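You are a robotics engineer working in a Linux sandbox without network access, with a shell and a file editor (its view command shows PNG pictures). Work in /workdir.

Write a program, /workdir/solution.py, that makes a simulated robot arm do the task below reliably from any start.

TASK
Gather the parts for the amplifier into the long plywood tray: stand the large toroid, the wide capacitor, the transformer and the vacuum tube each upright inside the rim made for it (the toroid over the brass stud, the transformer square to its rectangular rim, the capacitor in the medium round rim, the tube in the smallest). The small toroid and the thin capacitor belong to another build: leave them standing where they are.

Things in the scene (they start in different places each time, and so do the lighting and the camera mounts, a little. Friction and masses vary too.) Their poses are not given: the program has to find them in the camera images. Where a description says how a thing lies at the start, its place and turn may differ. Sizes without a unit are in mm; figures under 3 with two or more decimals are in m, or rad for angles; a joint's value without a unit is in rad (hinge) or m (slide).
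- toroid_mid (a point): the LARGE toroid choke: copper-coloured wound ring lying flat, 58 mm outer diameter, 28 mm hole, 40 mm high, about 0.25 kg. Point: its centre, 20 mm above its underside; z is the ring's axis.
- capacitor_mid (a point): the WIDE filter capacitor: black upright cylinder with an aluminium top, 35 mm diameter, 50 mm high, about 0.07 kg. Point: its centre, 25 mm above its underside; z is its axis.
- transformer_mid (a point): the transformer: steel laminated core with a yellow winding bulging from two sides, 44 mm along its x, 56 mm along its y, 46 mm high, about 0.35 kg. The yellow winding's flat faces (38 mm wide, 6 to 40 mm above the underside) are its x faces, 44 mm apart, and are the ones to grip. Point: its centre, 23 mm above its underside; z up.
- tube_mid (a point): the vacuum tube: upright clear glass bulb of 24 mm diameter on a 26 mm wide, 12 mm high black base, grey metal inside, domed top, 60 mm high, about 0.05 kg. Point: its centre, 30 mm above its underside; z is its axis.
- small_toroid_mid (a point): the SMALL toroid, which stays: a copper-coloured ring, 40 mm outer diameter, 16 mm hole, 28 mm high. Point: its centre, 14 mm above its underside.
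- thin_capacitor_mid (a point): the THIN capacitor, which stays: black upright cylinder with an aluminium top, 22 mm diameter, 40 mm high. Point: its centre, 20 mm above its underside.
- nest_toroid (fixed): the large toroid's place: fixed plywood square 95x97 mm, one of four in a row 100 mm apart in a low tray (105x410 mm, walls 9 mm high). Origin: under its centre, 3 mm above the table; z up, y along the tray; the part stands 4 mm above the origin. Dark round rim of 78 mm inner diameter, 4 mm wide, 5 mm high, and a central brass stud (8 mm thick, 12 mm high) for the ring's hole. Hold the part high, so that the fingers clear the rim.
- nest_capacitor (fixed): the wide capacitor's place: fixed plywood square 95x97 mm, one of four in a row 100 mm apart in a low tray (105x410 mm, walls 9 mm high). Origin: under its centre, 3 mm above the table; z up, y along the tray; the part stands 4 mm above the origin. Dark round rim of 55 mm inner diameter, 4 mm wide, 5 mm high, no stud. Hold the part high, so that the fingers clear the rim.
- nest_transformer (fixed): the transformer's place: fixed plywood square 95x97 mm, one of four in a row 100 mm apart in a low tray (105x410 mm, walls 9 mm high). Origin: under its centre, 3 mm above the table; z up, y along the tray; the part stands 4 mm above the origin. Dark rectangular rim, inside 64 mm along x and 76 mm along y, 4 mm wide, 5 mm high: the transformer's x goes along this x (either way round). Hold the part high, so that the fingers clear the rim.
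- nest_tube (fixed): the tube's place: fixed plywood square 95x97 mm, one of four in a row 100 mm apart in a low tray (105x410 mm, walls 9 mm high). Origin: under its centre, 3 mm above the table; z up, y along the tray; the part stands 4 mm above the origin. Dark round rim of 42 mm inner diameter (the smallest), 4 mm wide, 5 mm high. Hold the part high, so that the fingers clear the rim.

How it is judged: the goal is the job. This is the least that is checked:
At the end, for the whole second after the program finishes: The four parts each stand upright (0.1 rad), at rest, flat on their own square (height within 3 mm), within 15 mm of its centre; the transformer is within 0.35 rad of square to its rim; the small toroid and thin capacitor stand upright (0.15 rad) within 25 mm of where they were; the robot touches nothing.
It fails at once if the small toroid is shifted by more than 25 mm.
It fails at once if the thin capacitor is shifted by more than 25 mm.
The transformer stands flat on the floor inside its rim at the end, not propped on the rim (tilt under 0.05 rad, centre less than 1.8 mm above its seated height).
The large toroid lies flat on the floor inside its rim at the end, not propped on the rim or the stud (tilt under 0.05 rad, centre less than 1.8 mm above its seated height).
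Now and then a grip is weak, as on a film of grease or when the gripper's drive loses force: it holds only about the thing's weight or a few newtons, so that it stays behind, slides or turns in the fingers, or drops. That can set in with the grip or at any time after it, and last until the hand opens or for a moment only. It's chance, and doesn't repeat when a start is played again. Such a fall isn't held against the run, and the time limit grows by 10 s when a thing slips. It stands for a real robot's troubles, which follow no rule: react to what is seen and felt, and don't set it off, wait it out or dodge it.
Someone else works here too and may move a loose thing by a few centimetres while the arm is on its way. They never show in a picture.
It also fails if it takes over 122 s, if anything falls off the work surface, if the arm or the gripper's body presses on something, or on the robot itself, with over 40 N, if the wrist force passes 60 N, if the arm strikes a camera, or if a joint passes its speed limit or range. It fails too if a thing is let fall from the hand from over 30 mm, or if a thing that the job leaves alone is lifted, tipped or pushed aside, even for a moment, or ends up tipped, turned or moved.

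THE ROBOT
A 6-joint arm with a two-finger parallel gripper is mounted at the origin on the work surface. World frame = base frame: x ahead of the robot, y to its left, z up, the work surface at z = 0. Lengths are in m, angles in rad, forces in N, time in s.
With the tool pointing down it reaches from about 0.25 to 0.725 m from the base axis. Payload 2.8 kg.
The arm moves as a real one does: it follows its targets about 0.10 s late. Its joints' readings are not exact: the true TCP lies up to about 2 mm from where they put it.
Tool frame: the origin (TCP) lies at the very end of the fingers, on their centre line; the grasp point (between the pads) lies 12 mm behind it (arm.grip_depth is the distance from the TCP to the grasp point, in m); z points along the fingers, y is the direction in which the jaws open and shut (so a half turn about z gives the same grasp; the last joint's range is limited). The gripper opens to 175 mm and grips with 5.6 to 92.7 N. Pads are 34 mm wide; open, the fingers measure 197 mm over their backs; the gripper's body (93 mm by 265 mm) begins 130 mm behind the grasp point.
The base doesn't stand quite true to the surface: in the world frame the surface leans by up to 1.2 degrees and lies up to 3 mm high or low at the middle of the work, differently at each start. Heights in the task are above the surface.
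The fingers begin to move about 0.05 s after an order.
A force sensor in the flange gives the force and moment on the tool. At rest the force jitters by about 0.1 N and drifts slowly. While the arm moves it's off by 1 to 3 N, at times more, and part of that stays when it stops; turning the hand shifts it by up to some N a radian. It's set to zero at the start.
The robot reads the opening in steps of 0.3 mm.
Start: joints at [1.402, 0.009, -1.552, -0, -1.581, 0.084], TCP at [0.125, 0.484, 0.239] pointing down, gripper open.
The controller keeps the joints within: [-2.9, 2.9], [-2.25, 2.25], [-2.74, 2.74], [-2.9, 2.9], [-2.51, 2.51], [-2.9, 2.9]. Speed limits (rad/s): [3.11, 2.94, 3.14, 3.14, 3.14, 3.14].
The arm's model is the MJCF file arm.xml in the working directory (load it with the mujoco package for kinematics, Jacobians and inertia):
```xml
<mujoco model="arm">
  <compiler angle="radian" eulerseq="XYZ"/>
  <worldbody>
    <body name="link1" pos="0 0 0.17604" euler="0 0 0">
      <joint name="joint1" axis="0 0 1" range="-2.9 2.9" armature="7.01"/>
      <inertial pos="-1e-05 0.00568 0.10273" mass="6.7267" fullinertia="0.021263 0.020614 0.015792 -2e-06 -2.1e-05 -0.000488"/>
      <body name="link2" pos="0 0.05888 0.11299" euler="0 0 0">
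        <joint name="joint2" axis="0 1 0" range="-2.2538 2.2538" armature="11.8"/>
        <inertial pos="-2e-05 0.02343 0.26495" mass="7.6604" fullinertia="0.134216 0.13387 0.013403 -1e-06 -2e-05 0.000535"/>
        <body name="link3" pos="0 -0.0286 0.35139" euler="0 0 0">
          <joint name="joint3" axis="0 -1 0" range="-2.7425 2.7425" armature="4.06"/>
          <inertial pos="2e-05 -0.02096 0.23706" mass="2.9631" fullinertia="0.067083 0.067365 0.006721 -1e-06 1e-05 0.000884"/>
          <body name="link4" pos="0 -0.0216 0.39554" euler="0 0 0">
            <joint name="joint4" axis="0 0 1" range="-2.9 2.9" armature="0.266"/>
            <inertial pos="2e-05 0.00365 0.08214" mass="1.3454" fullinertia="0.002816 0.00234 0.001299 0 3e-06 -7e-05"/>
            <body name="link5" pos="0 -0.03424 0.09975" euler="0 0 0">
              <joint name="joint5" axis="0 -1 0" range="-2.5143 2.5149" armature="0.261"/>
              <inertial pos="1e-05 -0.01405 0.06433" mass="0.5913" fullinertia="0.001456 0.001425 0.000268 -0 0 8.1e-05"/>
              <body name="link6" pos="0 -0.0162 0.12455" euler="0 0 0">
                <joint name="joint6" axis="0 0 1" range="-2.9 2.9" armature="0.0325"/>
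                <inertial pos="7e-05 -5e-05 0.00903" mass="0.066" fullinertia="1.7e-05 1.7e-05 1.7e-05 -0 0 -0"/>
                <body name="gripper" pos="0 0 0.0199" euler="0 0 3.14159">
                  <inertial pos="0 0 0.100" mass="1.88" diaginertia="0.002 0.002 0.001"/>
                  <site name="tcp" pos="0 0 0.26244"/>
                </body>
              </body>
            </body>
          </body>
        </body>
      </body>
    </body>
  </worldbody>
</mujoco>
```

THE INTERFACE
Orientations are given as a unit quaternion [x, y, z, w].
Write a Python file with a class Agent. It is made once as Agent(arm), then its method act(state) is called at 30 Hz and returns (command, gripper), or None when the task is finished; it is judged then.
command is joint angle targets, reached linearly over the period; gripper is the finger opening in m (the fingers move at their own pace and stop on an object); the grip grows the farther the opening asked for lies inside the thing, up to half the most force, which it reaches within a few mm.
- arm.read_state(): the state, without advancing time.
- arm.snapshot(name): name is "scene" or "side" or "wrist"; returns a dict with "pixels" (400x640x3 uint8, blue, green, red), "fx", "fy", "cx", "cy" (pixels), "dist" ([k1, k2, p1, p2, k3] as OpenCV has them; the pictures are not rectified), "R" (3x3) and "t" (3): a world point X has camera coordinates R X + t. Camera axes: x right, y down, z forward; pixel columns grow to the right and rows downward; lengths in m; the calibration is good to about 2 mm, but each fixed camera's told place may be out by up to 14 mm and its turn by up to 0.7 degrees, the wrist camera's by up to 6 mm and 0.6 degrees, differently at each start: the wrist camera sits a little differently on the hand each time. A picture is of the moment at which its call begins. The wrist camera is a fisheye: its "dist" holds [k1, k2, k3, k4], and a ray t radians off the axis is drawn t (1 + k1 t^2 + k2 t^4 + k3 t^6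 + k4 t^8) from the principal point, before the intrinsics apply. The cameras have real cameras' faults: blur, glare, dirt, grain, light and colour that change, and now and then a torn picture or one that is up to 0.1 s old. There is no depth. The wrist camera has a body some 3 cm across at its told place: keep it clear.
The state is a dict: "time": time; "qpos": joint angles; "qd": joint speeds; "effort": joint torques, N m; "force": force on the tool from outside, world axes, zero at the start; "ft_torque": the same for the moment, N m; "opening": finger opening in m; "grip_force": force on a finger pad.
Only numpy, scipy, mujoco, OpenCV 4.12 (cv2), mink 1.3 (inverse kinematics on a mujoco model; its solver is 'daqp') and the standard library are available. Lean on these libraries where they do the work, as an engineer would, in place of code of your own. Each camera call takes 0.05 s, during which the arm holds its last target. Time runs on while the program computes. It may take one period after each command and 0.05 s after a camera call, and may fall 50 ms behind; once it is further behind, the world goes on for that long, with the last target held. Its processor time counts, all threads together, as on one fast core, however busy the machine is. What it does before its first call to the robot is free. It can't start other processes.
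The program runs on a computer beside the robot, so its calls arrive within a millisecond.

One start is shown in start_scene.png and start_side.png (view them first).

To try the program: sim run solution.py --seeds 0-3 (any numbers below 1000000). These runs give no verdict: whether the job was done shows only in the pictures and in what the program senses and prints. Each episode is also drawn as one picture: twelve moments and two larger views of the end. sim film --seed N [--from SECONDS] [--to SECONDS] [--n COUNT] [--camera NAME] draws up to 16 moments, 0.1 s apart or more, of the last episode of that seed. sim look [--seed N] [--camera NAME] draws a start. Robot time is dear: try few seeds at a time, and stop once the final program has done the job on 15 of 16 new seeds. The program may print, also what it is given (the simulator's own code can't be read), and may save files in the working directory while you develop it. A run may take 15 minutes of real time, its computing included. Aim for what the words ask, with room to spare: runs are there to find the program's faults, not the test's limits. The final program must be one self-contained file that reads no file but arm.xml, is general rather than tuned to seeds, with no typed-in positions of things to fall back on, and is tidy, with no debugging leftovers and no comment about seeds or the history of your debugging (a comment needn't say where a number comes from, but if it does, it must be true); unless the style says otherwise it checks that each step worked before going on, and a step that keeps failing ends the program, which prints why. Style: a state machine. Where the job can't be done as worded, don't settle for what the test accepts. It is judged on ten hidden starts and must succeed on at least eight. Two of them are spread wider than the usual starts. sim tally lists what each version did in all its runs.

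View /workdir/start_scene.png

View /workdir/start_side.png

```bash
cd /workdir; ls -la; sim --help; sim run --help; sim look --help; sim film --help; nproc; python -V
```

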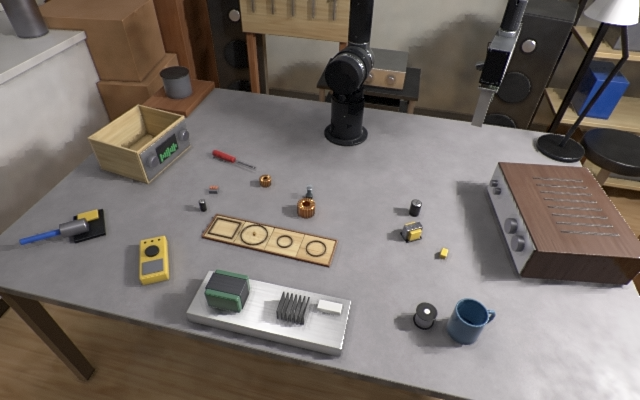

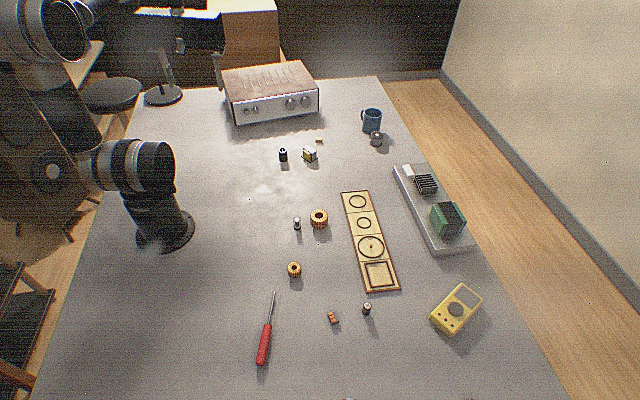

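```text
total 940
drwxr-xr-x  3 agent agent   4096 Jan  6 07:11 .
drwxr-xr-x 23 root  root    4096 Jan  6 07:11 ..
-rw-r--r--  1 agent agent   2090 Jan  1  1970 arm.xml
drwxr-xr-x  2 agent agent   4096 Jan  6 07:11 pics
-rw-r--r--  1 agent agent 333111 Jan  1  1970 start_scene.png
-rw-r--r--  1 agent agent 606751 Jan  1  1970 start_side.png
usage: sim [-h] {run,look,film,tally} ...

positional arguments:
  {run,look,film,tally}

options:
  -h, --help            show this help message and exit
usage: sim run [-h] [--seeds SEEDS] [--film] program

positional arguments:
  program

options:
  -h, --help     show this help message and exit
  --seeds SEEDS
  --film
usage: sim look [-h] [--seed SEED] [--camera CAMERA]

options:
  -h, --help       show this help message and exit
  --seed SEED
  --camera CAMERA
usage: sim film [-h] [--seed SEED] [--from START] [--to STOP] [--n N]
                [--camera CAMERA]

options:
  -h, --help       show this help message and exit
  --seed SEED
  --from START
  --to STOP
  --n N
  --camera CAMERA
4
Python 3.13.15
```

```bash
cd /workdir; for s in 0 1 2 3 4 5; do sim look --seed $s; done; sim look --seed 0 --camera wrist; ls pics; sim tally
```

```text
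picture: /workdir/pics/look_1.png
picture: /workdir/pics/look_2.png
picture: /workdir/pics/look_3.png
picture: /workdir/pics/look_4.png
picture: /workdir/pics/look_5.png
picture: /workdir/pics/look_6.png
picture: /workdir/pics/look_7.png
look_1.png
look_2.png
look_3.png
look_4.png
look_5.png
look_6.png
look_7.png
no runs yet
```

```bash
cd /workdir; python -c "
import cv2,numpy as np
im=[cv2.imread(f'pics/look_{i}.png') for i in range(1,8)]
print([i.shape for i in im])
cv2.imwrite('m.png',np.vstack([np.hstack(im[i:i+2]) for i in (0,2,4)]))"
```

View /workdir/m.png

View /workdir/pics/look_7.png

```text
[(400, 640, 3), (400, 640, 3), (400, 640, 3), (400, 640, 3), (400, 640, 3), (400, 640, 3), (400, 640, 3)]
```

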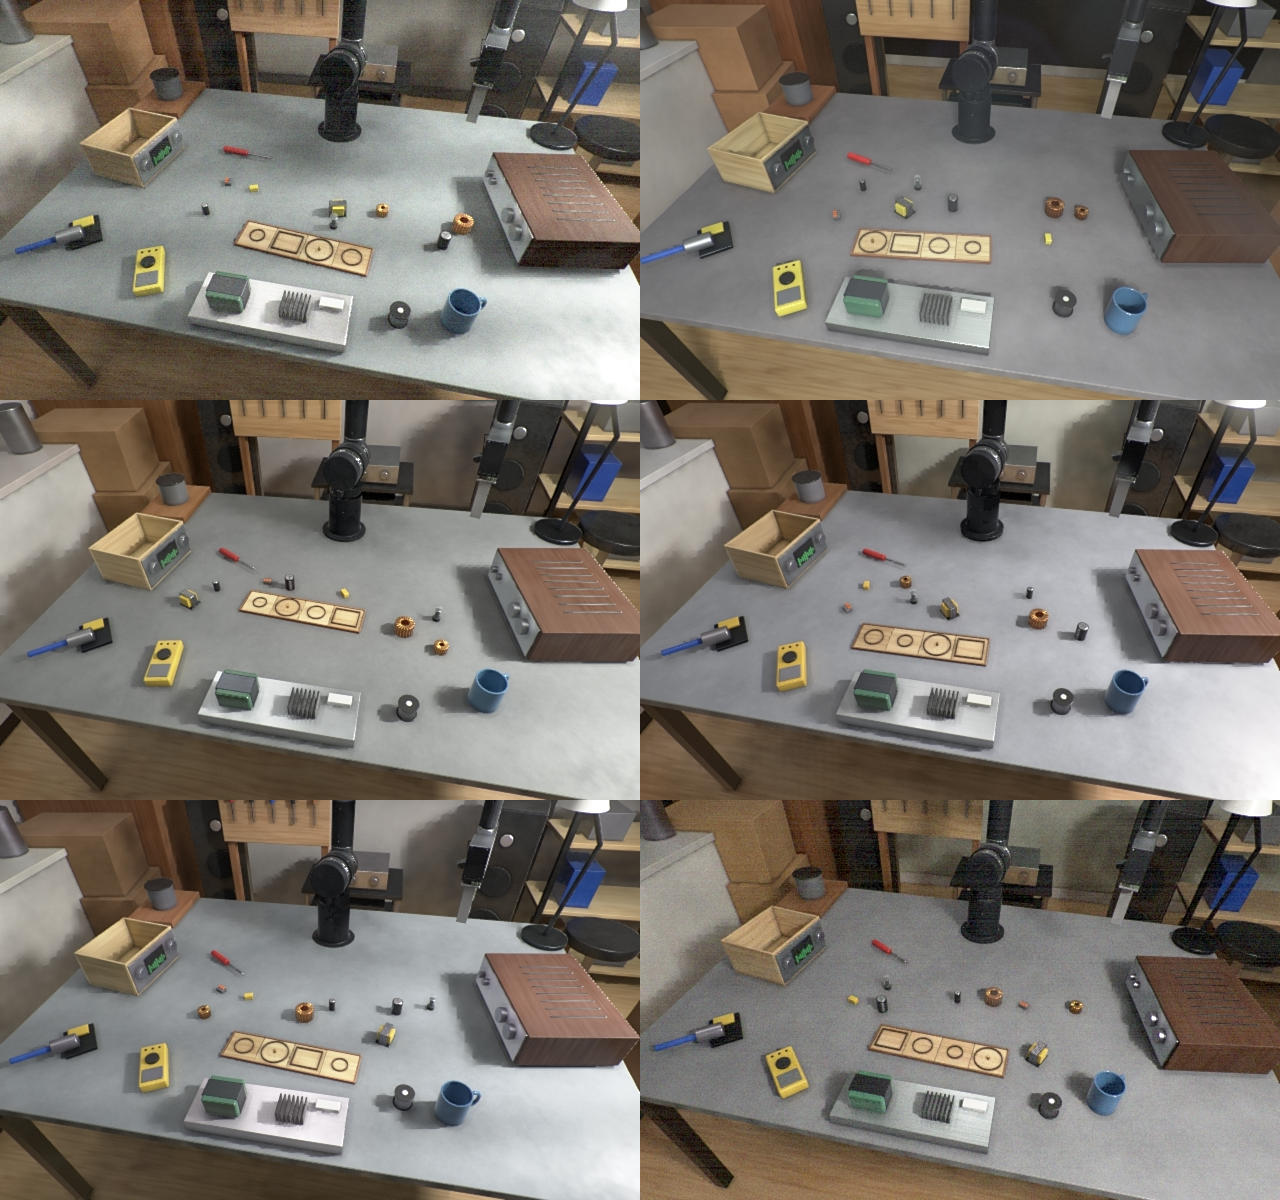

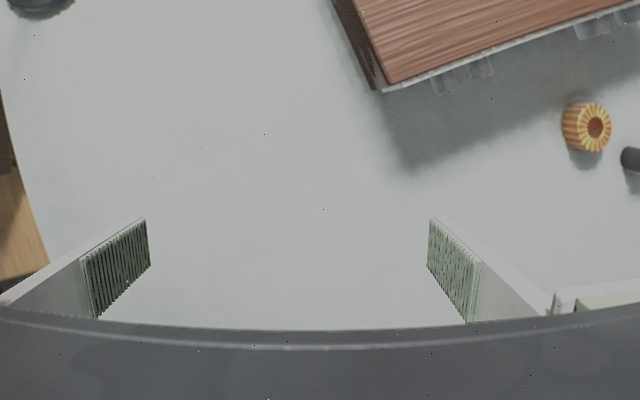

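```bash
cd /workdir; mkdir -p dev data; cat > dev/probe.py <<'E'
import numpy as np, mujoco, pickle
np.set_printoptions(precision=4,suppress=True)
class Agent:
    def __init__(s,arm):
        s.arm=arm; s.m=mujoco.MjModel.from_xml_path('arm.xml'); s.d=mujoco.MjData(s.m)
        print([a for a in dir(arm) if not a.startswith('_')])
    def act(s,st):
        print(st)
        s.d.qpos[:]=st['qpos']; mujoco.mj_kinematics(s.m,s.d)
        p=s.d.site_xpos[0]; R=s.d.site_xmat[0].reshape(3,3); print(p,R)
        for n in ('scene','side','wrist'):
            c=s.arm.snapshot(n); print(n,{k:v for k,v in c.items() if k!='pixels'})
            Rc=np.array(c['R']); C=-Rc.T@np.array(c['t']); print('C',C)
            if n=='wrist': print(R.T@(C-p), R.T@Rc.T)
        return None
E
sim run dev/probe.py --seeds 0-1
```

```text
seed 0: ran (1.45 s)
  peaks (forces smoothed over 0.04 s; joint_speed as a share of its limit): {'wrist_N': 0.04, 'joint_speed': 0.0}
  printed:
    ['MotionError', 'grip_depth', 'read_state', 'snapshot']
    {'time': 0.0, 'qpos': array([ 1.4016,  0.0089, -1.553 ,  0.0001, -1.5809,  0.0836]), 'qd': array([ 0.0007, -0.0005, -0.0022, -0.0007, -0.0007, -0.0003]), 'effort': array([  0.009 , -26.3156,  25.5923,  -1.2136,  -0.0746,   0.0063]), 'force': array([0., 0., 0.]), 'ft_torque': array([-0.    , -0.0007,  0.0004]), 'grip_force': 0.0, 'opening': 0.17496}
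    [0.125  0.4838 0.2379] [[ 0.2501  0.9682 -0.0003]
     [ 0.9682 -0.2501 -0.0012]
     [-0.0012 -0.     -1.    ]]
    scene {'fx': 393.54, 'fy': 393.06, 'cx': 316.42, 'cy': 202.01, 'dist': array([-0.0525,  0.0642,  0.0005,  0.0004, -0.0226]), 'R': array([[-0.1865,  0.9822,  0.0234],
           [ 0.6681,  0.1443, -0.73  ],
           [-0.7203, -0.1205, -0.6831]]), 't': array([ 0.0877, -0.2873,  1.6742])}
    C [1.4142 0.1572 0.9319]
    side {'fx': 341.71111111111117, 'fy': 341.71111111111117, 'cx': 319.5, 'cy': 199.5, 'dist': array([0., 0., 0., 0., 0.]), 'R': array([[ 0.9872, -0.1592, -0.0033],
           [-0.1181, -0.7182, -0.6858],
           [ 0.1068,  0.6774, -0.7278]]), 't': array([-0.5016,  0.0853,  1.1289])}
    C [ 0.3847 -0.7834  0.8784]
    wrist {'fx': 419.3, 'fy': 419.0, 'cx': 319.5, 'cy': 199.5, 'dist': array([-0.012,  0.   ,  0.   ,  0.   ]), 'R': array([[ 0.9679, -0.2515,  0.0004],
           [-0.2462, -0.9474,  0.2044],
           [-0.051 , -0.1979, -0.9789]]), 't': array([-0.0212,  0.462 ,  0.5872])}
    C [0.1642 0.5486 0.4804]
    [ 0.0723  0.0218 -0.2426] [[-0.0014 -0.9791 -0.2032]
     [ 1.     -0.0014  0.0001]
     [-0.0004 -0.2032  0.9791]]
seed 1: ran (1.45 s)
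  peaks (forces smoothed over 0.04 s; joint_speed as a share of its limit): {'wrist_N': 0.03, 'joint_speed': 0.0}
  printed:
    ['MotionError', 'grip_depth', 'read_state', 'snapshot']
    {'time': 0.0, 'qpos': array([ 1.4016,  0.0089, -1.5523,  0.0001, -1.5809,  0.0836]), 'qd': array([-0.0002,  0.0003, -0.0007, -0.    ,  0.0012,  0.0019]), 'effort': array([ -0.4356, -25.7577,  31.4321,  -1.2774,   0.0195,   0.0147]), 'force': array([0., 0., 0.]), 'ft_torque': array([0.0079, 0.0053, 0.003 ]), 'grip_force': 0.0, 'opening': 0.17496}
    [0.125  0.484  0.2382] [[ 0.2501  0.9682 -0.0002]
     [ 0.9682 -0.2501 -0.0005]
     [-0.0006 -0.0001 -1.    ]]
    scene {'fx': 393.54, 'fy': 393.06, 'cx': 316.42, 'cy': 202.01, 'dist': array([-0.0525,  0.0642,  0.0005,  0.0004, -0.0226]), 'R': array([[-0.16  ,  0.987 ,  0.0121],
           [ 0.6518,  0.1149, -0.7497],
           [-0.7413, -0.1121, -0.6617]]), 't': array([ 0.0716, -0.303 ,  1.6533])}
    C [1.4346 0.1494 0.866 ]
    side {'fx': 341.71111111111117, 'fy': 341.71111111111117, 'cx': 319.5, 'cy': 199.5, 'dist': array([0., 0., 0., 0., 0.]), 'R': array([[ 0.9815, -0.1878, -0.0382],
           [-0.1655, -0.7302, -0.6629],
           [ 0.0966,  0.6569, -0.7478]]), 't': array([-0.4998,  0.1098,  1.1348])}
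    C [ 0.3991 -0.7591  0.9022]
    wrist {'fx': 419.3, 'fy': 419.0, 'cx': 319.5, 'cy': 199.5, 'dist': array([-0.012,  0.   ,  0.   ,  0.   ]), 'R': array([[ 0.9679, -0.2514,  0.0003],
           [-0.2462, -0.9476,  0.2037],
           [-0.0509, -0.1972, -0.979 ]]), 't': array([-0.0212,  0.4625,  0.5873])}
    C [0.1643 0.5487 0.4808]
    [ 0.0723  0.0218 -0.2426] [[-0.0014 -0.9792 -0.2031]
     [ 1.     -0.0014  0.0001]
     [-0.0004 -0.2031  0.9792]]
2 run
```

```bash
cd /workdir; cat > dev/collect.py <<'E'
import numpy as np, mujoco, pickle, mink, time, os
def down(yaw):
    c,s=np.cos(yaw),np.sin(yaw); return np.array([[c,s,0],[s,-c,0],[0,0,-1.]])
class Agent:
    def __init__(s,arm):
        s.arm=arm; s.m=mujoco.MjModel.from_xml_path('arm.xml'); s.cfg=mink.Configuration(s.m)
        s.task=mink.FrameTask('tcp','site',1.,0.5); s.g=None; s.out=[]; s.log=[]
    def ik(s,p,R,q):
        s.cfg.update(q); s.task.set_target(mink.SE3.from_rotation_and_translation(mink.SO3.from_matrix(R),np.array(p)))
        for i in range(60):
            v=mink.solve_ik(s.cfg,[s.task],1.,'daqp',damping=1e-5,limits=[]); v*=min(1,0.3/max(abs(v).max(),1e-9)); s.cfg.integrate_inplace(v,1.)
            if abs(v).max()<1e-5: break
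        return s.cfg.q.copy()
    def go(s,p,yaw):
        q1=s.ik(p,down(yaw),s.q); q0=s.q
        n=int(30*max(0.7,abs(q1-q0).max()/0.9))
        for i in range(1,n+1):
            u=i/n; s.q=q0+(q1-q0)*(10*u**3-15*u**4+6*u**5); yield
        for i in range(9): yield
    def snap(s,n):
        c=s.arm.snapshot(n); c['name']=n; c['state']=s.arm.read_state(); s.out.append(c)
    def run(s):
        s.w=0.175
        s.snap('scene'); s.snap('side'); s.snap('scene'); s.snap('side')
        yield from s.go([.125,.484,.32],1.3)
        for a in (40,20,0,-20,-40):
            a=np.radians(a); yield from s.go([.52*np.cos(a),.52*np.sin(a),.30],a); s.snap('wrist')
        for a,r in ((-35,.5),(-18,.45),(0,.42),(18,.45),(33,.5)):
            a=np.radians(a); s.w=0.1; yield from s.go([r*np.cos(a),r*np.sin(a),.12],a); s.snap('wrist')
        s.w=0
        for y in (1.5,0,-1.5):
            yield from s.go([.55,0,.2],y); s.snap('wrist')
        k=len(os.listdir('data'))
        pickle.dump((s.out,s.log),open(f'data/c{k}.pkl','wb')); print(k)
    def act(s,st):
        s.st=st
        if s.g is None: s.q=st['qpos'].copy(); s.g=s.run()
        try: next(s.g)
        except StopIteration: return None
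        s.log.append((st,s.q.copy()))
        return s.q,s.w
E
time sim run dev/collect.py --seeds 0-3
```

```text
seed 0: ran (18.98 s)
  peaks (forces smoothed over 0.04 s; joint_speed as a share of its limit): {'wrist_N': 7.1, 'joint_speed': 0.55}
  printed:
    1
seed 1: ran (18.98 s)
  peaks (forces smoothed over 0.04 s; joint_speed as a share of its limit): {'wrist_N': 7.11, 'joint_speed': 0.55}
  printed:
    0
seed 2: ran (18.98 s)
  peaks (forces smoothed over 0.04 s; joint_speed as a share of its limit): {'wrist_N': 7.11, 'joint_speed': 0.55}; upsets: ['toroid was moved 19 mm at 11.0 s']
  printed:
    2
seed 3: ran (18.98 s)
  peaks (forces smoothed over 0.04 s; joint_speed as a share of its limit): {'wrist_N': 7.11, 'joint_speed': 0.55}; upsets: ['toroid was moved 25 mm at 9.2 s']
  printed:
    3
seed 0 drawn, picture: /workdir/pics/film_6_0.png
seed 1 drawn, picture: /workdir/pics/film_6_1.png
seed 2 drawn, picture: /workdir/pics/film_6_2.png
seed 3 drawn, picture: /workdir/pics/film_6_3.png
4 run

real	0m18.703s
user	0m0.034s
sys	0m0.000s
```

```bash
cd /workdir; python -c "
import cv2,numpy as np,pickle
for k in range(4):
  o,l=pickle.load(open(f'data/c{k}.pkl','rb'))
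  im=[c['pixels'] for c in o[2:]]
  cv2.imwrite(f'm{k}.png',np.vstack([np.hstack(im[i:i+3]) for i in range(0,15,3)]))"
```

View /workdir/m0.png

View /workdir/m1.png

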